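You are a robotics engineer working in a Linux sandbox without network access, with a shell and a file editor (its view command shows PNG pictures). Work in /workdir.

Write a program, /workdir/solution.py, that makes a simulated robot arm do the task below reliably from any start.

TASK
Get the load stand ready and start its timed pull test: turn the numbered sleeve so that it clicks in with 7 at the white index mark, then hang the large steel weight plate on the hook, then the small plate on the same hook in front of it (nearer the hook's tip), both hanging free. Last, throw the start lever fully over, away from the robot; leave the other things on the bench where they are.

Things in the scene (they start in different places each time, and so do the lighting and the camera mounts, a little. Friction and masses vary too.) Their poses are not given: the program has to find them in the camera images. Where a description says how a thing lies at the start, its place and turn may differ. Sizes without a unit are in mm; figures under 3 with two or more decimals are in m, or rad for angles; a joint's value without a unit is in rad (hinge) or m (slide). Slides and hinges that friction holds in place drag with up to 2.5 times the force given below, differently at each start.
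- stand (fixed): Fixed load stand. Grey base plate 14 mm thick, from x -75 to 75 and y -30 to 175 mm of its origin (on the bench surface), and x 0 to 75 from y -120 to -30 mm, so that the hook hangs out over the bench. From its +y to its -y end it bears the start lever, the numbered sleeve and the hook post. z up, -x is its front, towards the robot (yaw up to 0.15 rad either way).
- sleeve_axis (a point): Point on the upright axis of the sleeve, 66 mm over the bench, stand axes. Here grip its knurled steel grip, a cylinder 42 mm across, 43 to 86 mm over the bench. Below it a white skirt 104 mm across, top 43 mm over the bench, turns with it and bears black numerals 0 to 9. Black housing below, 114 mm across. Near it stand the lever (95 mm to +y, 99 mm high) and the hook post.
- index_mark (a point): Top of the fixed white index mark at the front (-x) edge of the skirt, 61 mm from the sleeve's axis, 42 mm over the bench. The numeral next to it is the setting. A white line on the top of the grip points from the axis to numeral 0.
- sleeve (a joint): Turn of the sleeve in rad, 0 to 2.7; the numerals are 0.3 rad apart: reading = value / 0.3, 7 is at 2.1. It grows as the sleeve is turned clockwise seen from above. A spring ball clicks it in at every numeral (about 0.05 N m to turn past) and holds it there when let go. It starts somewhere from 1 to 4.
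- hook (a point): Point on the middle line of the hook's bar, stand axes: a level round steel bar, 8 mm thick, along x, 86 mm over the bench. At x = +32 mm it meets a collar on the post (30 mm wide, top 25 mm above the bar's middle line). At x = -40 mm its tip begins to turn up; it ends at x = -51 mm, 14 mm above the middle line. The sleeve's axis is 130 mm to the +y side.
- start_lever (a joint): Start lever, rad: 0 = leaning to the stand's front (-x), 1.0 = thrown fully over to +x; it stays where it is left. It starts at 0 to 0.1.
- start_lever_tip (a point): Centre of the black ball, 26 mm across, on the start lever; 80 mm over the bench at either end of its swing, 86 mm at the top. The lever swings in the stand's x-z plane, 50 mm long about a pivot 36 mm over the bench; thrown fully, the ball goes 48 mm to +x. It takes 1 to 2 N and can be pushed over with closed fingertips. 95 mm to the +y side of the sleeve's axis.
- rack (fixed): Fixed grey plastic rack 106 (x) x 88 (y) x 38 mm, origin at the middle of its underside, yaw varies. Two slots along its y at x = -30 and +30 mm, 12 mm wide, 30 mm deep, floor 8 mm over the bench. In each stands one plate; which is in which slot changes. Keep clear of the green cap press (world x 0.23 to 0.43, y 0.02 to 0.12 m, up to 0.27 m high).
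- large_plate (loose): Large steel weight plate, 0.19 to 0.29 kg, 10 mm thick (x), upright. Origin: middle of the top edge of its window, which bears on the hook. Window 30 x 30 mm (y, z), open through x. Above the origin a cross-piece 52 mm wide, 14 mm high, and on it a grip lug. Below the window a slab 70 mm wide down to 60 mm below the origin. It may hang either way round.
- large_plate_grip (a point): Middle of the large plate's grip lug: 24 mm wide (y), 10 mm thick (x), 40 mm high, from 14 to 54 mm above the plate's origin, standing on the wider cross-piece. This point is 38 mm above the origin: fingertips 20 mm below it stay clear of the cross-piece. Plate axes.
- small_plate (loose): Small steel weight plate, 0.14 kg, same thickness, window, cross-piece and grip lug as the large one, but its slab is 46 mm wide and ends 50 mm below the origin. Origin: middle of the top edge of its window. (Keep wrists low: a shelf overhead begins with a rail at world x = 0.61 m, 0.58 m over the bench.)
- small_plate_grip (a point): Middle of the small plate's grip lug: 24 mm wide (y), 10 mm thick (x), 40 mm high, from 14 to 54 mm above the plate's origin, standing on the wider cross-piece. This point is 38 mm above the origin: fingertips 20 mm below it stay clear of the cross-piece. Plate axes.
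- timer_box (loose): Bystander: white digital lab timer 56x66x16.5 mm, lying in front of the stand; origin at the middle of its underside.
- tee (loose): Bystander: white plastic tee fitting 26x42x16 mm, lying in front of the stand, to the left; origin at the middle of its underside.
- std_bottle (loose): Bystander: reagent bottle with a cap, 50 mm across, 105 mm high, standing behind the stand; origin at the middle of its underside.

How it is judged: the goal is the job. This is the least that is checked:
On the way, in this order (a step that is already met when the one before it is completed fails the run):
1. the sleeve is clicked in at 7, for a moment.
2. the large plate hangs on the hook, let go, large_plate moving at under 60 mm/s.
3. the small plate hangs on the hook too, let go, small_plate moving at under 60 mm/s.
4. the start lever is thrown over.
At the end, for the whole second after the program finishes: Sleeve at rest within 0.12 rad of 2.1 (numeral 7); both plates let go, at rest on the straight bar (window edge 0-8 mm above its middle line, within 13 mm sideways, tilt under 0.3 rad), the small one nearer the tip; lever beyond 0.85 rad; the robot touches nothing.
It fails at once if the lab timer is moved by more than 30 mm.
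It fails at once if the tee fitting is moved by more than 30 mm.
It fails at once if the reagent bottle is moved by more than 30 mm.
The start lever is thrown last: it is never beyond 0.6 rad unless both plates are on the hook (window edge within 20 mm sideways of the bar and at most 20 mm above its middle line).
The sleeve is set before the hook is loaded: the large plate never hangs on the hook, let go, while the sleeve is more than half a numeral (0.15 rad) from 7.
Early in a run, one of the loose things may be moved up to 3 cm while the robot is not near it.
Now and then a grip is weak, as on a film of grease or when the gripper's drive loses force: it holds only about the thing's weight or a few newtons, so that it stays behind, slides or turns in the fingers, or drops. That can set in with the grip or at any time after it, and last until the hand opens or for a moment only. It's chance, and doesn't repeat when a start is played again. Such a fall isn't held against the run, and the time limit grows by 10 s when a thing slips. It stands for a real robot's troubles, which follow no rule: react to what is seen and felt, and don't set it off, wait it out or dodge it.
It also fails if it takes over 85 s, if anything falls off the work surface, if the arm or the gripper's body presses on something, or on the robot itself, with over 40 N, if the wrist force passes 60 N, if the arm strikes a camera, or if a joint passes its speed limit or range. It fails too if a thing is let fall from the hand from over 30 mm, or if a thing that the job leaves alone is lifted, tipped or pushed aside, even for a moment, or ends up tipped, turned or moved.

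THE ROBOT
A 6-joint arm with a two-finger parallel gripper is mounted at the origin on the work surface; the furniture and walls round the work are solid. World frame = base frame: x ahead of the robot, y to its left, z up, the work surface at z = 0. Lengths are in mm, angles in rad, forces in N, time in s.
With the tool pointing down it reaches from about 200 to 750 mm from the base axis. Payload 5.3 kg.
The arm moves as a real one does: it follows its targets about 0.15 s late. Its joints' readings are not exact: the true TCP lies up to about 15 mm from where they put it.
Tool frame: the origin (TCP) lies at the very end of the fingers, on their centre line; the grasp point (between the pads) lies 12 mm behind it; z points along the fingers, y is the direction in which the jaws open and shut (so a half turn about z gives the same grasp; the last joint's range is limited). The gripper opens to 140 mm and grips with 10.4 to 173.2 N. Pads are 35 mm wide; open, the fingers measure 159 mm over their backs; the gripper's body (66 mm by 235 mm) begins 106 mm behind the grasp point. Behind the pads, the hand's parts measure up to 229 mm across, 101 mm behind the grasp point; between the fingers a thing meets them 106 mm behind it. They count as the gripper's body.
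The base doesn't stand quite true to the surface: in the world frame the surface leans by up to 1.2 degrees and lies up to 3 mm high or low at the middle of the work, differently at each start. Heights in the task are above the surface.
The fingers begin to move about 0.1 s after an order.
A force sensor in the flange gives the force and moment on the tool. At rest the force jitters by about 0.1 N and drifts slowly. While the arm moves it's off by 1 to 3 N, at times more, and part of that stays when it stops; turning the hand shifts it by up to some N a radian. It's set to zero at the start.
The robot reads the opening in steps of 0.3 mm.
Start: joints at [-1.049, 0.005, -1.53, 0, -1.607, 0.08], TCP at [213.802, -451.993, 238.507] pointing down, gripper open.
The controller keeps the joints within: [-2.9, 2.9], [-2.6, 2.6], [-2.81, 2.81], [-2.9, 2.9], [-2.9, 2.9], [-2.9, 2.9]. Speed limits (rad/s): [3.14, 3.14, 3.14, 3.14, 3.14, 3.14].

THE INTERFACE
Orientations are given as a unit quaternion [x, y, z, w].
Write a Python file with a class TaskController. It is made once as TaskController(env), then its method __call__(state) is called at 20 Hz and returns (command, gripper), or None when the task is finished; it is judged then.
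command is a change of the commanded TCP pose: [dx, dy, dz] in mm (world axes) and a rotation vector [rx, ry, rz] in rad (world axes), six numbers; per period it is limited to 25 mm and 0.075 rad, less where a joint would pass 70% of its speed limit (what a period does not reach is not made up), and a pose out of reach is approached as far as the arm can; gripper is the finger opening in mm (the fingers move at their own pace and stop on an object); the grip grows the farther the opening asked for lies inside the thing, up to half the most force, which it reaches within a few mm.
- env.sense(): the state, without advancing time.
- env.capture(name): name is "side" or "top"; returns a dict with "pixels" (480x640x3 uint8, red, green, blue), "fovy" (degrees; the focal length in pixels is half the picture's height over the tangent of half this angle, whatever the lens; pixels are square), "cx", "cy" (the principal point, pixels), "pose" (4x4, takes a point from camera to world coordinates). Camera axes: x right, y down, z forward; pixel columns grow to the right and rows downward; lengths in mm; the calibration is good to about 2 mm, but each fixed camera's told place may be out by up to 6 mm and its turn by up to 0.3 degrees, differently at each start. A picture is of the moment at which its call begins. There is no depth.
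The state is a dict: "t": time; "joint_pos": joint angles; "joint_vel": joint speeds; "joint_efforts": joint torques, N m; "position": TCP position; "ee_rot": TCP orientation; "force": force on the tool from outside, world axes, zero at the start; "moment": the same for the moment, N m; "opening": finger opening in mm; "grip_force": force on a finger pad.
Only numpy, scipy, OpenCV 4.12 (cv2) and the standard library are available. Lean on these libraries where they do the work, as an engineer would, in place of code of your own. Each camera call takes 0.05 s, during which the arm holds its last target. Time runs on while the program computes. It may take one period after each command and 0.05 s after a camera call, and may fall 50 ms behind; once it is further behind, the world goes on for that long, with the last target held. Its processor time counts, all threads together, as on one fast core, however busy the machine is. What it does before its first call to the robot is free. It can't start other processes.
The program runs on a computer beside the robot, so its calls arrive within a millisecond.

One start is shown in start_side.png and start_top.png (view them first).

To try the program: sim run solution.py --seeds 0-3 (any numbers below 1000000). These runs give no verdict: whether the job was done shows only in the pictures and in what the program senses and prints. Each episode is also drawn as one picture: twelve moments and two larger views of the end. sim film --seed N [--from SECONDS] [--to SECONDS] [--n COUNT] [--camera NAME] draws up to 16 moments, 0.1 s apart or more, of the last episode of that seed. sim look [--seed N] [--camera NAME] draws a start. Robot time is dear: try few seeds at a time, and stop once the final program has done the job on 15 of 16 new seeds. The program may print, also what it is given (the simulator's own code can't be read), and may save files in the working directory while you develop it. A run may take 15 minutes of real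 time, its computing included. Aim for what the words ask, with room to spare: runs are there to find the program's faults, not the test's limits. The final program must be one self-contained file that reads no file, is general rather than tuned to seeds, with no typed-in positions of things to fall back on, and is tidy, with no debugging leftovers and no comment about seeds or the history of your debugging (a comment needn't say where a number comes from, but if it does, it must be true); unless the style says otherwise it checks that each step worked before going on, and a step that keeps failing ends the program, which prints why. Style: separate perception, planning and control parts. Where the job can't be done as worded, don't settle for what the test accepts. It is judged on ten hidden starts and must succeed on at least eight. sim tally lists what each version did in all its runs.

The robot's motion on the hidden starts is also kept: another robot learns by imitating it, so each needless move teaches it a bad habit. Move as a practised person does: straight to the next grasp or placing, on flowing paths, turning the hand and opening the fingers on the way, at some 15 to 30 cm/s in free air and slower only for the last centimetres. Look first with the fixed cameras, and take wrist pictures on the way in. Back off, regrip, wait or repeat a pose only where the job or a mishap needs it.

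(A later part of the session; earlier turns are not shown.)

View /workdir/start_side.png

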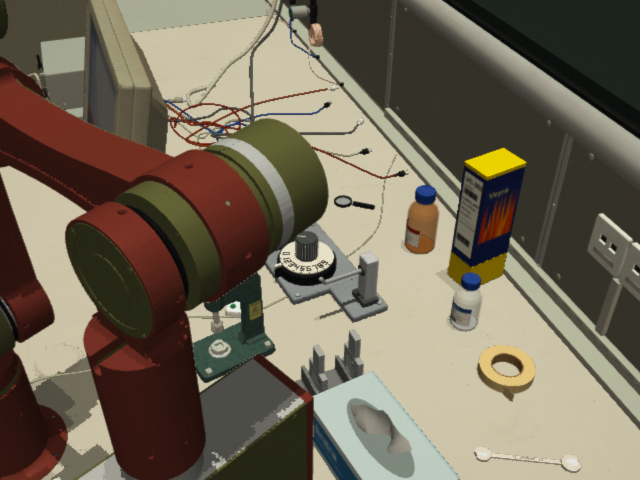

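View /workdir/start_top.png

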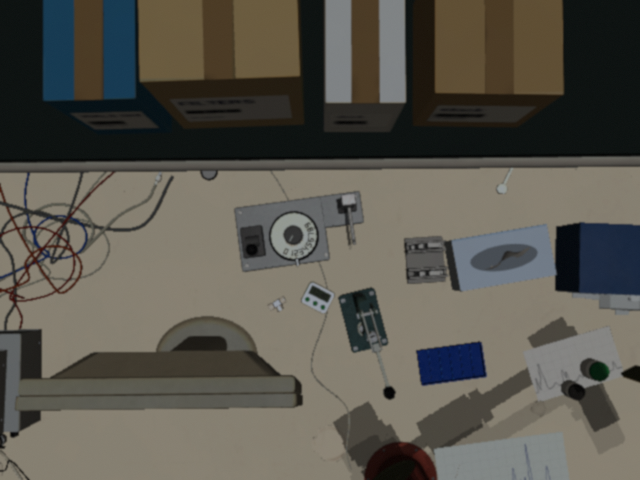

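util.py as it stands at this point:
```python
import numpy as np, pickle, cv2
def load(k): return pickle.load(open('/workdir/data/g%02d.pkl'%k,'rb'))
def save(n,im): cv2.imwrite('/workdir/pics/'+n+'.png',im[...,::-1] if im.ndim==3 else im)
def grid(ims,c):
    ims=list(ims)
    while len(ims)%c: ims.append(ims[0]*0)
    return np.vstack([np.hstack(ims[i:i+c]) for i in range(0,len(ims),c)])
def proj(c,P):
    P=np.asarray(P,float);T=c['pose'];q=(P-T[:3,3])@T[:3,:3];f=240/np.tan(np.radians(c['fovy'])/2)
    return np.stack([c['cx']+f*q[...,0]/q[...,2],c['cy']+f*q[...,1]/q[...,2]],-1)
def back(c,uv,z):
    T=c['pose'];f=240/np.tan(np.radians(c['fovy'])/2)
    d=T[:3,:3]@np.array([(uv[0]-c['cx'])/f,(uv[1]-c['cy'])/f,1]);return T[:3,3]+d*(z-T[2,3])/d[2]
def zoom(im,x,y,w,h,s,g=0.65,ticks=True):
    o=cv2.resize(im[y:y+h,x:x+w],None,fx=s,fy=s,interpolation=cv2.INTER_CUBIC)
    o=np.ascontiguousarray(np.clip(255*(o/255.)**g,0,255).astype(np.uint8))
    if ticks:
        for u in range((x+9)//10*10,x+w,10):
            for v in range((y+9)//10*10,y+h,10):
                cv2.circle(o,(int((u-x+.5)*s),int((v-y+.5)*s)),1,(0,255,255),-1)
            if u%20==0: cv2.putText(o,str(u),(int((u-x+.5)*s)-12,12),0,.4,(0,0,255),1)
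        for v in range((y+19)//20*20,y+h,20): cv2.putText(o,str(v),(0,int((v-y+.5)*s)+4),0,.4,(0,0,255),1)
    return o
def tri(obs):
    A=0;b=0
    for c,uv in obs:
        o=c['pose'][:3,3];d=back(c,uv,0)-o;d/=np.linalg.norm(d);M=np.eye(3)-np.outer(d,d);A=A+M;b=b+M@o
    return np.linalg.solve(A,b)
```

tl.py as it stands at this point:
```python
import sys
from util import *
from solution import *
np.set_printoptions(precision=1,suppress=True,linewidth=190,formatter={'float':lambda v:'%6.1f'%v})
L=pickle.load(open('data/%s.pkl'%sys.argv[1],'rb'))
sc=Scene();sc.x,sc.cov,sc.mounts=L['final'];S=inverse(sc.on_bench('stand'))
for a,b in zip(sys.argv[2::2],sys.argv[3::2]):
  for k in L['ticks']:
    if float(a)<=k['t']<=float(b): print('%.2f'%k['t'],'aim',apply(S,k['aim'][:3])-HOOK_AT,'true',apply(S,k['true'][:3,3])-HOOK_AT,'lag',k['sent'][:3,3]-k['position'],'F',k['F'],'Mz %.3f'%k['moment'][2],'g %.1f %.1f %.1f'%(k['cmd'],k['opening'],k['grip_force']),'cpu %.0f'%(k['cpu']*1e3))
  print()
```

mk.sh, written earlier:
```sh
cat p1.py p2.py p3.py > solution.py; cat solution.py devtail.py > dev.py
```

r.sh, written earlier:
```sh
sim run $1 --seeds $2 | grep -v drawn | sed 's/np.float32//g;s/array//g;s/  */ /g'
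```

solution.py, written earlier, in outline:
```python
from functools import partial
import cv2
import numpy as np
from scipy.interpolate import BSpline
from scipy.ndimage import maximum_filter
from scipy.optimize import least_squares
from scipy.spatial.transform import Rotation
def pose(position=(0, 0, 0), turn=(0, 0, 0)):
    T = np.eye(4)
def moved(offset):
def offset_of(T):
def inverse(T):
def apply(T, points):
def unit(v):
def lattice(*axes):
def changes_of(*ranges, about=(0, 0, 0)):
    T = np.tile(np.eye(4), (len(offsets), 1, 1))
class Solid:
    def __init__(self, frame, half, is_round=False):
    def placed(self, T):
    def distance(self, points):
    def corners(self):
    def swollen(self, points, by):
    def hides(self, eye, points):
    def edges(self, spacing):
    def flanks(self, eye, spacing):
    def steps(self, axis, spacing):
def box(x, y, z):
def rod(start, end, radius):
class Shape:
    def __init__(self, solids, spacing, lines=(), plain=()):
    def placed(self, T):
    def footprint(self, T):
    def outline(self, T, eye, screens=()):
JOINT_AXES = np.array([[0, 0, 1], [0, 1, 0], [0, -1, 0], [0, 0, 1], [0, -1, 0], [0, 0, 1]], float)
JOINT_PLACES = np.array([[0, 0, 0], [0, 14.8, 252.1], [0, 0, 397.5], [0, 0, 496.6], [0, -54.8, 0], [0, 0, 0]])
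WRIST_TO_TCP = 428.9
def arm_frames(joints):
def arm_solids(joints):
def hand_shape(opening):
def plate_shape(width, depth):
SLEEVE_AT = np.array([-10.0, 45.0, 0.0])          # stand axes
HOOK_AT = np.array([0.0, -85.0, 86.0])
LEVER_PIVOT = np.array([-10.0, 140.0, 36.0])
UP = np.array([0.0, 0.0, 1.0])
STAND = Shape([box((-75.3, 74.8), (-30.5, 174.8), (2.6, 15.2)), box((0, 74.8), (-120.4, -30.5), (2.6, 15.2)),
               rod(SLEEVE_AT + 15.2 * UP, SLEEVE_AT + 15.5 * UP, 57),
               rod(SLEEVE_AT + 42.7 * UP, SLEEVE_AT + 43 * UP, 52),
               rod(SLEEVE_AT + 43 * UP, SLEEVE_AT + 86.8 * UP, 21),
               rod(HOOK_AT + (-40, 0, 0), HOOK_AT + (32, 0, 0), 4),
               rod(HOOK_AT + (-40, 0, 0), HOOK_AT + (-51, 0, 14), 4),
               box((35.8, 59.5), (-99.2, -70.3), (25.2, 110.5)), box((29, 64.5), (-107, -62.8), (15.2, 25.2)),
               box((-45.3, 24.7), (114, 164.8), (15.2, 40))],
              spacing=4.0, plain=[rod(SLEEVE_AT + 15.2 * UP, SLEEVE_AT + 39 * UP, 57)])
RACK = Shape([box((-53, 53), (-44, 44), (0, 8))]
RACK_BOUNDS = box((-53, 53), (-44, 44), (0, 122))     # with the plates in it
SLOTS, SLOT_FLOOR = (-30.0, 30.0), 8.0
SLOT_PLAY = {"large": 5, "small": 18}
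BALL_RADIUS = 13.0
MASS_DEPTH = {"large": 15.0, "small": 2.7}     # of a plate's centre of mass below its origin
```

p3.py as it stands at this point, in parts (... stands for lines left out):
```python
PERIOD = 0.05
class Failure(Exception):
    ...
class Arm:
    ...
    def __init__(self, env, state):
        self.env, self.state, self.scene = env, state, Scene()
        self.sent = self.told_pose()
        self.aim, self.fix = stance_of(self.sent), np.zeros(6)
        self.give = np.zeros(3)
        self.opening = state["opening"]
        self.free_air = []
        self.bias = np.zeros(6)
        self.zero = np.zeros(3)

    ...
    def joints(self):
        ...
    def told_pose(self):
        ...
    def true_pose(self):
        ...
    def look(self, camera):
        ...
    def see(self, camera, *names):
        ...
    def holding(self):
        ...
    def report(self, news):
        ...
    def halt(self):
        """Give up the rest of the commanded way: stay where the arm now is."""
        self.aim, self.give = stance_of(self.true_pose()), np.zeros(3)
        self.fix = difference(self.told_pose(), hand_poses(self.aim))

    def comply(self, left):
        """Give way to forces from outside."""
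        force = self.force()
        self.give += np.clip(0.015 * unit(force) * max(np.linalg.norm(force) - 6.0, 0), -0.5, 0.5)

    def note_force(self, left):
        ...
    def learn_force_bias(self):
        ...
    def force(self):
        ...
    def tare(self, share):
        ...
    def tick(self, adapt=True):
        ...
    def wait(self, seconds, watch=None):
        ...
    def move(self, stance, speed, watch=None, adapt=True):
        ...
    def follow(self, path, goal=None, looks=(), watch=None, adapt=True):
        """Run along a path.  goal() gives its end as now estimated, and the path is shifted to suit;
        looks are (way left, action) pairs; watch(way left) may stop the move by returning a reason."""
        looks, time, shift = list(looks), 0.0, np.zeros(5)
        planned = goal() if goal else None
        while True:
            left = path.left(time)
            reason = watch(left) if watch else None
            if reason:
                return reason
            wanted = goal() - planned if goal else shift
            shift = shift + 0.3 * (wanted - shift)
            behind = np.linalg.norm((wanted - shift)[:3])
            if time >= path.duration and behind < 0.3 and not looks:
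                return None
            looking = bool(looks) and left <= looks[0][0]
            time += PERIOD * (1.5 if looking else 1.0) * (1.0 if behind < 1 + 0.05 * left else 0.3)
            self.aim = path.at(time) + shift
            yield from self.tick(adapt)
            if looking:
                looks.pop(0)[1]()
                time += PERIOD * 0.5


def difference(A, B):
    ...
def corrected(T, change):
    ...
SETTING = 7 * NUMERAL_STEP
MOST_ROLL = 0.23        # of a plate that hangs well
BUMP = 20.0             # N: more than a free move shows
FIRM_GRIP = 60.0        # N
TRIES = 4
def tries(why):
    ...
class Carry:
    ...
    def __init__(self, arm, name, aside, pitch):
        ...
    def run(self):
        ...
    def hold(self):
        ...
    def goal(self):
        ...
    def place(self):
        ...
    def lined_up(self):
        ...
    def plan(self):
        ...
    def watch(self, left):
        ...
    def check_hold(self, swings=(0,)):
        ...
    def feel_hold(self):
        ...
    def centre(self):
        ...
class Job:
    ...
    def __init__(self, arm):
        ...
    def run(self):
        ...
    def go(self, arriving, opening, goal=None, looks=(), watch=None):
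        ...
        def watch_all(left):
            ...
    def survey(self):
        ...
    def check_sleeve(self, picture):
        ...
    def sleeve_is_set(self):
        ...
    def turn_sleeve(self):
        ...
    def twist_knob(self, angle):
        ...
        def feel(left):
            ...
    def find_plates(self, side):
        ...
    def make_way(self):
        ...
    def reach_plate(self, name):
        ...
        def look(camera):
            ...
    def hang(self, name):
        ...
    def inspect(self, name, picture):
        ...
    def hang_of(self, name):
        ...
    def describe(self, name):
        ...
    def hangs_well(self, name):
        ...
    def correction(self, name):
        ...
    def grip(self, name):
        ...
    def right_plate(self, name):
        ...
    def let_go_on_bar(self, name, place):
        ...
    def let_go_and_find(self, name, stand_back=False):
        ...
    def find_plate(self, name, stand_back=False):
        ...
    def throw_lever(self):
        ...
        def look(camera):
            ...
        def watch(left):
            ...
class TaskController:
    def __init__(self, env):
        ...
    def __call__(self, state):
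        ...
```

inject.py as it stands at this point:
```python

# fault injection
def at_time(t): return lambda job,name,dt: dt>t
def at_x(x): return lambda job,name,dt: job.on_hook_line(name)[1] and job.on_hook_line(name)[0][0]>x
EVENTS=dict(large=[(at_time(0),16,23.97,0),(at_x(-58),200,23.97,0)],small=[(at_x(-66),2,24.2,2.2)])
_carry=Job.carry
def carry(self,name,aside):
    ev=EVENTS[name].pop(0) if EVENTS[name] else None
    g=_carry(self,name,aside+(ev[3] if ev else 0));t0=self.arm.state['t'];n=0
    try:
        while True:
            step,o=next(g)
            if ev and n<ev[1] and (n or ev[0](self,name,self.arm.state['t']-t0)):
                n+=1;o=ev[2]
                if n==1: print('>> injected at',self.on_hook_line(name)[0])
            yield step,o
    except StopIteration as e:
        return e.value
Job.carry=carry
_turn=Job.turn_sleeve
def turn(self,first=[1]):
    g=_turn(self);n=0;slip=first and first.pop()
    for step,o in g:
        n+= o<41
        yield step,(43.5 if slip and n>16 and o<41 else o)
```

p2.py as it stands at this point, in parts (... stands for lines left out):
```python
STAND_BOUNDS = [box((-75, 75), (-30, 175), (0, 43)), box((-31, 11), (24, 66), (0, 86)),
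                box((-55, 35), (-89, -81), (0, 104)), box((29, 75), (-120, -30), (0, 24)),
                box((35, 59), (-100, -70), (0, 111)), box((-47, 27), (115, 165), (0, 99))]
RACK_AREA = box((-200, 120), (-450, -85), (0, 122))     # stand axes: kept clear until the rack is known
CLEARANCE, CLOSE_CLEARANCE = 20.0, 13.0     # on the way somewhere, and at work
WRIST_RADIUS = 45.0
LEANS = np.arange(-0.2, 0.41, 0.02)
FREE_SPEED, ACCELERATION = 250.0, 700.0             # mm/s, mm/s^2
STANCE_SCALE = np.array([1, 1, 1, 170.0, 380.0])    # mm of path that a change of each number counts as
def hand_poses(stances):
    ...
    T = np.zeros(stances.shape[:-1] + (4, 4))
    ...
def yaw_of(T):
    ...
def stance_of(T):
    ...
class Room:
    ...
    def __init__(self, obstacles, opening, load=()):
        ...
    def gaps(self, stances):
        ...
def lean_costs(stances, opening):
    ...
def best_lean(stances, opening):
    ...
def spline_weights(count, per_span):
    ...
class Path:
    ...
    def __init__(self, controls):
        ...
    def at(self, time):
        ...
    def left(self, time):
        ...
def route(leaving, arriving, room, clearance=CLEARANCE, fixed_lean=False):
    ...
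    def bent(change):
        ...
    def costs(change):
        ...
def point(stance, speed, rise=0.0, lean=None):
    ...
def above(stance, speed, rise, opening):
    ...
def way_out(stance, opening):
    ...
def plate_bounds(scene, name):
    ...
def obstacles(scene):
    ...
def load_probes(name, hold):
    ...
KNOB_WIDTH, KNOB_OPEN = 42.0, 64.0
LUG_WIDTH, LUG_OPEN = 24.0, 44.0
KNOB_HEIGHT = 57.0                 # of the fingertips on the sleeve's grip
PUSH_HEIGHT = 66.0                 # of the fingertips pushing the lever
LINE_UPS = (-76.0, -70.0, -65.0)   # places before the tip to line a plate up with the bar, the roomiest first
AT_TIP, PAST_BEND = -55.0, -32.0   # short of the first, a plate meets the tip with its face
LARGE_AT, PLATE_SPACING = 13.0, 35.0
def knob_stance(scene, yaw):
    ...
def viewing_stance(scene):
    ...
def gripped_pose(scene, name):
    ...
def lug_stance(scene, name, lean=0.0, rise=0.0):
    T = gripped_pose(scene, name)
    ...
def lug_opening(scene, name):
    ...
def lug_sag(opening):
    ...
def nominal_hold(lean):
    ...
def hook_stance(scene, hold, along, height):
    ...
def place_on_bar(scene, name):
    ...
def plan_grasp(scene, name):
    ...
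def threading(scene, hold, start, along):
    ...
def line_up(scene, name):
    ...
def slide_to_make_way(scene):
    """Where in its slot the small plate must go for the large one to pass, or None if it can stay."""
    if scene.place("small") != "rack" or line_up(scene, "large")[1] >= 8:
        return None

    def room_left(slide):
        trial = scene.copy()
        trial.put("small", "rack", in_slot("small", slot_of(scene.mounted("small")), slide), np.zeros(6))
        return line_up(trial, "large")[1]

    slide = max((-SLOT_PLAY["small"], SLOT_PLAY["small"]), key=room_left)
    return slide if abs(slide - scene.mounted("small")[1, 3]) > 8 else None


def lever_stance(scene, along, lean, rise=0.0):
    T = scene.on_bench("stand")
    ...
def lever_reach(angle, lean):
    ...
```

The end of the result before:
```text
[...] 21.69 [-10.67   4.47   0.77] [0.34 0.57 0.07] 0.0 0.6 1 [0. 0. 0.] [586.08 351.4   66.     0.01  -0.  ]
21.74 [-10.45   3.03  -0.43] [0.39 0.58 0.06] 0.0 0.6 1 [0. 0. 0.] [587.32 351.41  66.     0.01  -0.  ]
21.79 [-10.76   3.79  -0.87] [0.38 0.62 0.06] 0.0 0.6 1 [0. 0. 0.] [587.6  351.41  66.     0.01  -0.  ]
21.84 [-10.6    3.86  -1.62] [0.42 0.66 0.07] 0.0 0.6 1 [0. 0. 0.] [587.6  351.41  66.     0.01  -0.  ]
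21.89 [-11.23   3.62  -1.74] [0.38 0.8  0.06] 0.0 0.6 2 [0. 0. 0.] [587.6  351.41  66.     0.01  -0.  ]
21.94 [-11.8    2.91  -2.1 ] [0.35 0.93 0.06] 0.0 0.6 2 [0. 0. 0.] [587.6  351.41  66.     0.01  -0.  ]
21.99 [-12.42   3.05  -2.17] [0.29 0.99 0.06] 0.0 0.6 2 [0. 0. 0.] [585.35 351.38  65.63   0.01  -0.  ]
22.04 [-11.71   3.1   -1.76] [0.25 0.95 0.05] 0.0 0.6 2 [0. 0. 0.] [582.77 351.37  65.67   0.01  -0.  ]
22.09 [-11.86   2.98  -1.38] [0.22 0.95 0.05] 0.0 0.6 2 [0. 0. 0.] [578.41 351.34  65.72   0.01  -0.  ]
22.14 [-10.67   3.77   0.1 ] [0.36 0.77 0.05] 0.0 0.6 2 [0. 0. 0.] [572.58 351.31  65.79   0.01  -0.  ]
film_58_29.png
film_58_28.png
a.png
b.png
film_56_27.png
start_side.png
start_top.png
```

```bash
cd /workdir && cat > rep.py <<'EOF'
def rep(f,*pairs):
    s=open(f).read()
    for a,b in pairs:
        assert s.count(a)==1,(f,a)
        s=s.replace(a,b)
    open(f,'w').write(s)
EOF
python3 - <<'EOF'
from rep import rep
rep('p3.py',
('''        self.give = np.zeros(3)
        self.opening''','''        self.give, self.pace = np.zeros(3), 1.0
        self.opening'''),
('''        self.aim, self.give = stance_of(self.true_pose()), np.zeros(3)
''','''        self.aim, self.give, self.pace = stance_of(self.true_pose()), np.zeros(3), 1.0
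'''),
('''        """Give way to forces from outside."""
        force = self.force()
        self.give += np.clip(0.015 * unit(force) * max(np.linalg.norm(force) - 6.0, 0), -0.5, 0.5)
''','''        """Give way to forces from outside, and slow down while they are large."""
        force = self.force()
        self.give += np.clip(0.015 * unit(force) * max(np.linalg.norm(force) - 6.0, 0), -0.5, 0.5)
        self.pace = np.interp(np.linalg.norm(force), (12, 28), (1.0, 0.25))
'''),
('''            time += PERIOD * (1.5 if looking else 1.0) * (1.0 if behind < 1 + 0.05 * left else 0.3)
''','''            time += PERIOD * (1.5 if looking else 1.0) * (self.pace if behind < 1 + 0.05 * left else 0.3)
'''))
EOF
sh mk.sh; sh r.sh dev.py 29
```

View /workdir/pics/film_58_28.png

```text
seed 29: ran (27.98 s, 0.43 s of it while the program computed)
 peaks (forces smoothed over 0.04 s; joint_speed as a share of its limit): {'wrist_N': 32.73, 'joint_speed': 0.29}
 printed:
 8.5 s: the small plate stands in the large one's way
 26.6 s: done: the sleeve is at 7.0; the large plate hangs at 15 mm on the bar, askew by -0.04 rad; the small plate hangs at -18 mm on the bar, askew by -0.04 rad; the lever is at 0.95 rad
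 LOG r29739_834 stand [603.35 211.23 0.01] rack [495.37 64.87 -0.23] t=26.6
1 run
```

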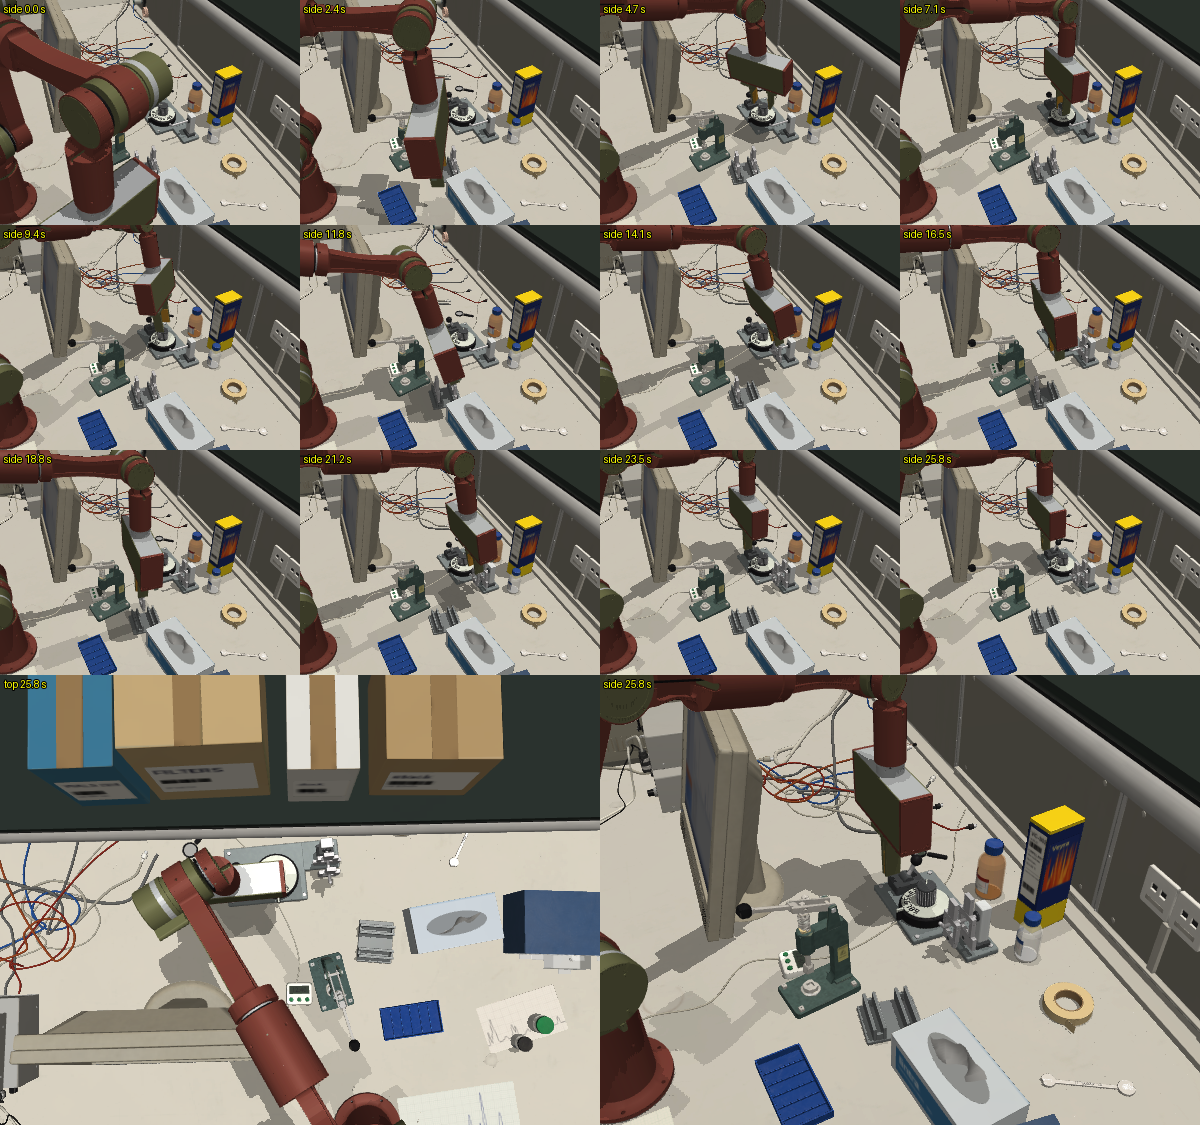

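```bash
cd /workdir && cat > t24.py <<'EOF'
import glob
from util import *
from solution import *
np.set_printoptions(precision=2,suppress=True,linewidth=220)
for f in sorted(glob.glob('data/r29[2-9][0-9]*.pkl'))+sorted(glob.glob('data/r282*.pkl')):
    L=pickle.load(open(f,'rb'))
    out=[]
    for P in L['pics']:
        sc=Scene();sc.x,sc.cov,sc.mounts=P[3];sc.mounts=dict(sc.mounts)
        if sc.place('small')=='rack' and sc.place('large') in('rack','hand'): out.append(round(line_up(sc,'large')[1],1))
    print(f,out[:9])
EOF
python3 t24.py; python3 - <<'EOF'
import pickle,numpy as np
L=pickle.load(open('/workdir/data/r29739_834.pkl','rb'))
np.set_printoptions(precision=1,suppress=True,linewidth=200)
for k in L['ticks'][::2]:
    if 5.8<k['t']<8.6: print('%.2f'%k['t'],k['F'],k['give'],k['aim'][3].round(2),k['true'][:3,3],k['moment'][2].round(2))
EOF
```

```text
data/r29253_360.pkl [13.0, 13.0, 13.0, 13.0, 13.0, 13.0]
data/r29254_359.pkl [13.0, 13.0, 13.0, 13.0, 13.0, 13.0]
data/r29257_363.pkl [13.0, 13.0, 13.0, 13.0, 13.0, 13.0]
data/r29262_365.pkl [13.0, 13.0, 13.0, 13.0, 13.0, 13.0]
data/r29301_393.pkl [13.0, 13.0, 13.0, 13.0, 13.0, 13.0]
data/r29304_396.pkl [13.0, 13.0, 13.0, 13.0, 13.0, 13.0]
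data/r29309_417.pkl [13.0, 13.0, 13.0, 13.0, 13.0, 13.0]
data/r29315_409.pkl [13.0, 13.0, 13.0, 13.0, 13.0, 13.0]
data/r29641_751.pkl [13.0, 13.0, 13.0, 13.0, 13.0, 13.0]
data/r29652_753.pkl [np.float64(8.3), np.float64(8.3), np.float64(8.4), np.float64(8.4), np.float64(8.4), np.float64(8.4)]
data/r29739_834.pkl [np.float64(7.8), np.float64(8.3), np.float64(8.3), 13.0, 13.0, 13.0, 13.0, 13.0, 13.0]
data/r28226_506.pkl [13.0, 13.0, 13.0, 13.0, 13.0, 13.0]
data/r28235_500.pkl [np.float64(2.4), np.float64(2.4), np.float64(2.5), np.float64(2.5), np.float64(2.5), np.float64(2.5), np.float64(2.5), np.float64(2.5), np.float64(2.5)]
data/r28240_504.pkl [13.0, 13.0, 13.0, 13.0, 13.0, 13.0]
data/r28242_503.pkl [13.0, 13.0, 13.0, 13.0, 13.0, 13.0, 13.0, 13.0]
5.87 [-0.2 -2.5  0.8] [0. 0. 0.] 0.6 [591.6 259.6  59. ] 0.12
5.97 [ 4.6 -9.2 -0.7] [ 0.  -0.1 -0. ] 0.6 [592.5 258.6  59. ] 0.12
6.07 [ 3.3 -8.8  0.2] [ 0.1 -0.2 -0. ] 0.59 [592.7 258.3  59. ] 0.12
6.17 [ 3.7 -9.3  0.1] [ 0.1 -0.3  0. ] 0.55 [592.7 258.3  59. ] 0.16
6.27 [ 4.4 -9.9 -0.6] [ 0.2 -0.4 -0. ] 0.47 [592.8 258.3  59. ] 0.31
6.37 [  6.9 -10.7  -1.2] [ 0.3 -0.6 -0. ] 0.37 [592.8 258.3  59. ] 0.81
6.47 [  2.2 -13.4  -1.6] [ 0.3 -0.8 -0. ] 0.28 [592.9 258.   59. ] 0.21
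6.57 [  3.1 -15.8  -1.4] [ 0.4 -1.1 -0.1] 0.2 [593.  257.8  59. ] 0.2
6.67 [  2.3 -15.3  -2.3] [ 0.4 -1.4 -0.1] 0.12 [593.1 257.6  59. ] 0.22
6.77 [  3.8 -15.3  -4.9] [ 0.5 -1.6 -0.2] 0.04 [593.1 257.5  59. ] 1.03
6.87 [ -1.7 -17.4  -1.7] [ 0.5 -2.  -0.2] -0.04 [593.2 257.1  59. ] 0.11
6.97 [ -3.4 -17.9   0.4] [ 0.4 -2.3 -0.2] -0.11 [593.2 257.   59. ] 0.1
7.07 [ -6.5 -18.3   1.5] [ 0.3 -2.7 -0.2] -0.18 [593.3 256.8  59. ] 0.35
7.17 [ -9.4 -20.9   2.9] [ 0.1 -3.1 -0.2] -0.23 [593.3 256.6  59. ] 0.08
7.27 [-10.8 -18.3   8.7] [-0.1 -3.5 -0. ] -0.29 [593.2 256.4  58.9] 0.02
7.37 [-10.  -17.5  14.3] [-0.3 -3.9  0.3] -0.33 [593.2 256.2  58.9] 0.03
7.47 [-11.7 -17.6  17.5] [-0.6 -4.3  0.7] -0.36 [593.2 256.1  58.8] -0.0
7.57 [-11.9 -16.6  22. ] [-0.9 -4.8  1.2] -0.38 [593.1 256.   58.8] 0.06
7.67 [-13.4 -15.5  25.4] [-1.2 -5.1  1.8] -0.41 [593.1 256.   58.8] 0.29
7.77 [ -9.  -14.1  20.3] [-1.5 -5.5  2.4] -0.44 [593.1 255.9  58.8] 0.52
7.87 [ -4.4 -10.6  15.1] [-1.6 -5.8  2.7] -0.49 [593.  255.7  58.8] 0.04
7.97 [-2.4 -9.5 12.1] [-1.7 -5.9  3. ] -0.56 [592.9 255.6  58.9] 0.1
8.07 [-1.4 -8.3 11.2] [-1.7 -6.1  3.1] -0.59 [592.9 255.5  58.9] 0.05
8.17 [-1.9 -8.5  9.7] [-1.7 -6.2  3.3] -0.61 [592.8 255.3  58.9] 0.04
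8.27 [-2.5 -8.1  9.6] [-1.8 -6.4  3.6] -0.61 [592.8 255.3  58.9] 0.0
8.37 [-1.1 -6.9  7.7] [-1.8 -6.5  3.7] -0.61 [592.7 255.2  58.9] 0.01
8.47 [-0.6 -6.   6.5] [0. 0. 0.] -0.6 [594.7 254.9  56.6] 0.01
```

```bash
cd /workdir && sed -i 's/line_up(scene, "large")\[1\] >= 8/line_up(scene, "large")[1] >= 7/' p2.py && cat > inject.py <<'EOF'

# fault injection
def at_time(t): return lambda c,dt: dt>t
def at_x(x): return lambda c,dt: c.lined_up() and c.place()[0]>x
EVENTS=dict(large=[(at_time(0),16,23.97,0),(at_x(-58),200,23.97,0)],small=[(at_x(-66),2,24.2,2.2)])
_init=Carry.__init__
def init(self,arm,name,aside,pitch):
    self.ev=EVENTS[name].pop(0) if EVENTS[name] else None
    _init(self,arm,name,aside+(self.ev[3] if self.ev else 0),pitch)
Carry.__init__=init
_run=Carry.run
def run(self):
    ev=self.ev;g=_run(self);t0=self.arm.state['t'];n=0
    try:
        while True:
            step,o=next(g)
            if ev and n<ev[1] and (n or ev[0](self,self.arm.state['t']-t0)):
                n+=1;o=ev[2]
                if n==1: print('>> injected at',self.place())
            yield step,o
    except StopIteration as e:
        return e.value
Carry.run=run
_turn=Job.turn_sleeve
def turn(self,first=[1]):
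    g=_turn(self);n=0;slip=first and first.pop()
    for step,o in g:
        n+= o<41
        yield step,(43.5 if slip and n>16 and o<41 else o)
Job.turn_sleeve=turn
EOF
sh mk.sh; sh r.sh inj.py 136,120
```

```text
seed 136: ran (46.98 s, 0.72 s of it while the program computed)
 peaks (forces smoothed over 0.04 s; joint_speed as a share of its limit): {'wrist_N': 26.18, 'joint_speed': 0.34}
 printed:
 7.7 s: the sleeve is at 5.0
 >> injected at [ -89.15 -143.22 -18.04]
 13.9 s: the grip on the large plate went weak
 14.8 s: the large plate slipped out of the fingers
 >> injected at [-56.87 -0.12 24.57]
 19.3 s: the grip on the large plate went weak
 20.9 s: looking for the large plate
 23.0 s: the large plate hangs at -30 mm on the bar, askew by -0.00 rad
 >> injected at [-64.01 -0.05 26.39]
 31.4 s: the grip on the small plate went weak
 31.5 s: the small plate was stopped
 31.6 s: the small plate has slid 10 mm in the fingers
 35.3 s: the small plate hangs at -18 mm on the bar, askew by -0.32 rad
 45.6 s: done: the sleeve is at 7.0; the large plate hangs at 15 mm on the bar, askew by -0.04 rad; the small plate hangs at -22 mm on the bar, askew by 0.04 rad; the lever is at 0.95 rad
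 LOG r29861_909 stand [577.01 220.41 0.1 ] rack [541.33 -11.9 0.09] t=45.6
seed 120: ran (28.25 s, 1.05 s of it while the program computed)
 peaks (forces smoothed over 0.04 s; joint_speed as a share of its limit): {'wrist_N': 14.1, 'joint_speed': 0.51}
 printed:
 8.8 s: the sleeve is at 3.0
 >> injected at [-160.13 -28.46 -18.03]
 16.5 s: the grip on the large plate went weak
 17.3 s: the large plate slipped out of the fingers
 >> injected at [-55.2 -1.19 23.24]
 22.7 s: the grip on the large plate went weak
 24.2 s: looking for the large plate
 26.4 s: stopped: the large plate is neither on the hook nor in the rack
 LOG r29823_908 stand [673.17 83.22 0.05] rack [548.16 -30.73 0.2 ] t=26.4
2 run
```

```bash
cd /workdir && sim film --seed 120 --from 22.3 --to 25 --n 12 --camera side; python3 tl.py r29823_908 22.4 24.4; cat sv.py; python3 sv.py r29823_908 21 27 hook
```

```text
picture: /workdir/pics/part_4_120.png
22.40 aim [ -49.6   -0.2   43.7] true [ -61.2   -3.4   47.7] lag [  11.5    3.6   -3.7] F [  -1.6   -0.1   -0.1] Mz -0.025 g 18.0 23.4 86.6 cpu 0
22.45 aim [ -46.8   -0.2   43.4] true [ -59.8   -2.5   45.8] lag [  12.9    2.8   -2.3] F [  -1.3   -0.2   -0.5] Mz -0.028 g 18.0 23.4 86.6 cpu 0
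22.50 aim [ -44.0   -0.2   43.0] true [ -57.1   -1.9   44.8] lag [  13.1    2.2   -1.7] F [  -1.0   -0.3   -0.0] Mz -0.021 g 18.0 23.4 86.6 cpu 2
22.55 aim [ -41.3   -0.2   42.7] true [ -53.9   -1.4   44.5] lag [  12.6    1.7   -1.6] F [  -0.2    0.0   -0.2] Mz -0.038 g 18.0 23.4 86.6 cpu 2
22.60 aim [ -38.5   -0.2   42.4] true [ -50.6   -1.1   44.2] lag [  12.1    1.7   -1.7] F [  -0.6    0.2    0.3] Mz -0.032 g 18.0 23.4 86.6 cpu 1
22.65 aim [ -35.7   -0.2   42.0] true [ -47.4   -0.8   43.9] lag [  11.7    1.5   -1.8] F [  -0.5    1.5    0.6] Mz -0.025 g 18.0 23.4 86.6 cpu 0
22.70 aim [ -33.0   -0.2   41.7] true [ -44.3   -0.6   43.6] lag [  11.3    1.3   -1.8] F [  -0.4    0.7   -0.6] Mz -0.022 g 18.0 24.0 4.8 cpu 0
22.75 aim [ -30.3   -0.2   41.5] true [ -41.3   -0.4   43.3] lag [  11.0    1.0   -1.8] F [  -0.6    0.6    1.3] Mz -0.008 g 18.0 24.0 1.0 cpu 2
22.80 aim [ -27.5   -0.2   41.2] true [ -38.2   -0.2   43.1] lag [  10.7    0.7   -1.9] F [  -0.6    0.5    1.9] Mz -0.017 g 18.0 24.0 1.0 cpu 1
22.85 aim [ -24.8   -0.2   40.9] true [ -35.1   -0.0   43.0] lag [  10.3    0.4   -2.0] F [  -0.3    0.4    2.5] Mz -0.018 g 18.0 24.0 0.8 cpu 0
22.90 aim [ -22.0   -0.2   40.6] true [ -32.2    0.0   42.9] lag [  10.2    0.2   -2.2] F [  -0.8   -0.1    3.0] Mz -0.055 g 18.0 24.0 1.1 cpu 1
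22.95 aim [ -19.3   -0.2   40.3] true [ -29.5    0.1   42.6] lag [  10.2    0.1   -2.3] F [  -0.9   -0.6    4.1] Mz -0.081 g 18.0 24.0 1.6 cpu 0
23.00 aim [ -16.6   -0.2   40.0] true [ -26.7    0.2   42.4] lag [  10.2   -0.1   -2.3] F [  -1.5   -0.3    4.4] Mz -0.092 g 18.0 24.0 2.1 cpu 1
23.05 aim [ -13.9   -0.2   39.6] true [ -24.0    0.3   42.0] lag [  10.2   -0.2   -2.4] F [  -1.4   -1.4    4.6] Mz -0.122 g 18.0 24.0 2.6 cpu 1
23.10 aim [ -11.2   -0.2   39.2] true [ -21.4    0.3   41.6] lag [  10.2   -0.4   -2.3] F [  -1.6   -0.6    4.2] Mz -0.141 g 18.0 24.0 3.2 cpu 0
23.15 aim [  -8.6   -0.2   38.7] true [ -18.7    0.4   41.1] lag [  10.2   -0.5   -2.3] F [  -2.6   -0.9    3.0] Mz -0.155 g 18.0 24.0 3.8 cpu 0
23.20 aim [  -6.0   -0.2   38.2] true [ -15.9    0.5   40.6] lag [  10.0   -0.8   -2.3] F [  -1.7   -0.3    2.9] Mz -0.109 g 18.0 24.0 3.0 cpu 0
23.25 aim [  -3.4   -0.2   37.6] true [ -13.2    0.6   39.9] lag [   9.9   -1.0   -2.3] F [  -1.8   -0.2    2.9] Mz -0.077 g 18.0 24.0 1.9 cpu 0
23.30 aim [  -1.0   -0.2   36.9] true [ -10.6    0.7   39.4] lag [   9.7   -1.2   -2.4] F [  -1.7    0.4    2.2] Mz -0.046 g 18.0 24.0 1.0 cpu 0
23.35 aim [   1.3   -0.2   36.1] true [  -8.1    0.8   38.8] lag [   9.5   -1.4   -2.6] F [  -1.7    0.0    2.4] Mz -0.056 g 18.0 24.0 1.1 cpu 1
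23.40 aim [   3.4   -0.2   35.2] true [  -5.4    0.9   38.4] lag [   8.9   -1.6   -3.1] F [  -1.7    0.7    1.7] Mz -0.038 g 18.0 24.0 0.8 cpu 2
23.45 aim [   5.3   -0.2   34.0] true [  -2.9    1.0   37.8] lag [   8.2   -1.8   -3.7] F [  -1.3   -0.3    2.5] Mz -0.049 g 18.0 24.0 1.1 cpu 0
23.50 aim [   6.8   -0.2   32.7] true [  -0.5    0.8   37.1] lag [   7.4   -1.6   -4.4] F [  -2.3    1.9    3.3] Mz 0.016 g 18.0 24.0 1.9 cpu 0
23.55 aim [   8.1   -0.2   31.5] true [   1.7    0.5   36.3] lag [   6.4   -1.3   -4.8] F [  -2.1    2.6    3.7] Mz 0.022 g 18.0 24.0 2.2 cpu 2
23.60 aim [   9.3   -0.2   30.3] true [   3.8    0.2   35.4] lag [   5.5   -0.8   -5.1] F [  -2.6    1.5    3.4] Mz 0.032 g 18.0 24.0 2.9 cpu 0
23.65 aim [  10.3   -0.2   29.3] true [   5.6   -0.1   34.4] lag [   4.8   -0.4   -5.1] F [  -2.3    2.3    4.2] Mz 0.050 g 18.0 24.0 3.7 cpu 1
23.70 aim [  11.4   -0.2   28.4] true [   7.1   -0.3   33.3] lag [   4.2    0.0   -4.9] F [  -2.5    1.9    4.3] Mz 0.060 g 18.0 24.0 4.5 cpu 0
23.75 aim [   8.6   -0.4   32.2] true [   8.6   -0.4   32.2] lag [   0.0    0.0    0.0] F [  -2.1    2.3    4.5] Mz 0.061 g 44.0 24.0 4.5 cpu 0
23.80 aim [   8.6   -0.4   32.2] true [   9.7   -0.5   31.2] lag [  -1.1    0.0    1.0] F [  -0.5    2.4    4.2] Mz 0.061 g 44.0 24.0 4.4 cpu 0
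23.85 aim [   8.6   -0.4   32.2] true [  10.0   -0.5   31.1] lag [  -1.4    0.0    1.2] F [  -2.8    2.0    4.7] Mz 0.039 g 44.0 24.0 4.3 cpu 0
23.90 aim [   8.6   -0.4   32.2] true [  10.0   -0.4   31.0] lag [  -1.4   -0.0    1.2] F [   0.2    1.2    3.1] Mz -0.009 g 44.0 30.7 0.0 cpu 0
23.95 aim [   8.6   -0.4   32.2] true [   9.9   -0.5   31.0] lag [  -1.4    0.0    1.2] F [  -0.9    0.5    3.0] Mz -0.022 g 44.0 39.2 0.0 cpu 0
24.00 aim [   8.6   -0.4   32.2] true [  10.0   -0.5   31.0] lag [  -1.4    0.0    1.2] F [  -0.7    0.2    3.6] Mz -0.024 g 44.0 42.3 0.0 cpu 0
24.05 aim [   8.6   -0.4   32.2] true [  10.0   -0.5   31.0] lag [  -1.4   -0.0    1.2] F [  -0.6    0.5    3.6] Mz -0.035 g 44.0 43.5 0.0 cpu 0
24.10 aim [   8.6   -0.4   32.2] true [  10.0   -0.5   31.1] lag [  -1.4    0.0    1.2] F [  -0.4    0.3    3.5] Mz -0.029 g 44.0 43.8 0.0 cpu 0
24.15 aim [   8.6   -0.4   32.2] true [  10.0   -0.5   31.0] lag [  -1.4    0.0    1.2] F [  -0.6    0.0    3.4] Mz -0.034 g 44.0 44.1 0.0 cpu 0
24.20 aim [   8.6   -0.4   32.2] true [  10.0   -0.5   31.0] lag [  -1.4    0.0    1.2] F [  -0.6   -0.4    3.2] Mz -0.036 g 44.0 44.1 0.0 cpu 0
24.25 aim [   8.6   -0.4   33.4] true [  10.0   -0.5   31.0] lag [  -1.4    0.0    2.3] F [  -0.5   -0.1    3.2] Mz -0.046 g 44.0 44.1 0.0 cpu 175

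import sys
from util import *
from solution import *
# pictures of a log between two times, cropped round a thing, with outlines
L=pickle.load(open('data/%s.pkl'%sys.argv[1],'rb'));a,b=map(float,sys.argv[2:4]);what=sys.argv[4];ims=[]
P=L['pics']
for i,(cam,c,st,sn) in enumerate(P):
    if a<=st['t']<=b:
        sc=Scene();sc.x,sc.cov,sc.mounts=P[i+1][3] if i+1<len(P) else L['final'];p=Picture(cam,c,st)
        f=Scene();f.x,f.cov,f.mounts=L['final']
        T=f.seen_pose('stand' if what=='hook' else what,p);u=p.project(apply(T,HOOK_AT if what=='hook' else (0,0,50 if what=='rack' else 0))).astype(int)
        h=50 if cam=='top' else 75;u=np.clip(u,h,[640-h,480-h]);s=450/(2*h)
        im=zoom(c['pixels'],u[0]-h,u[1]-h,2*h,2*h,s,.6,False)
        for n in PLATES:
            if n in sc.mounts:
                Tc,q,_=sc.in_view(n,p)
                for w in p.project(apply(Tc,q))[::3]: cv2.circle(im,tuple(((w-u+h+.5)*s).astype(int)),1,(255,0,0) if n=='large' else (0,255,0),-1)
        cv2.putText(im,'%s %.2f'%(cam,st['t']),(4,16),0,.5,(255,255,0),1);ims.append(im)
save('a',grid(ims[:12],min(4,len(ims))))
```

View /workdir/pics/a.png

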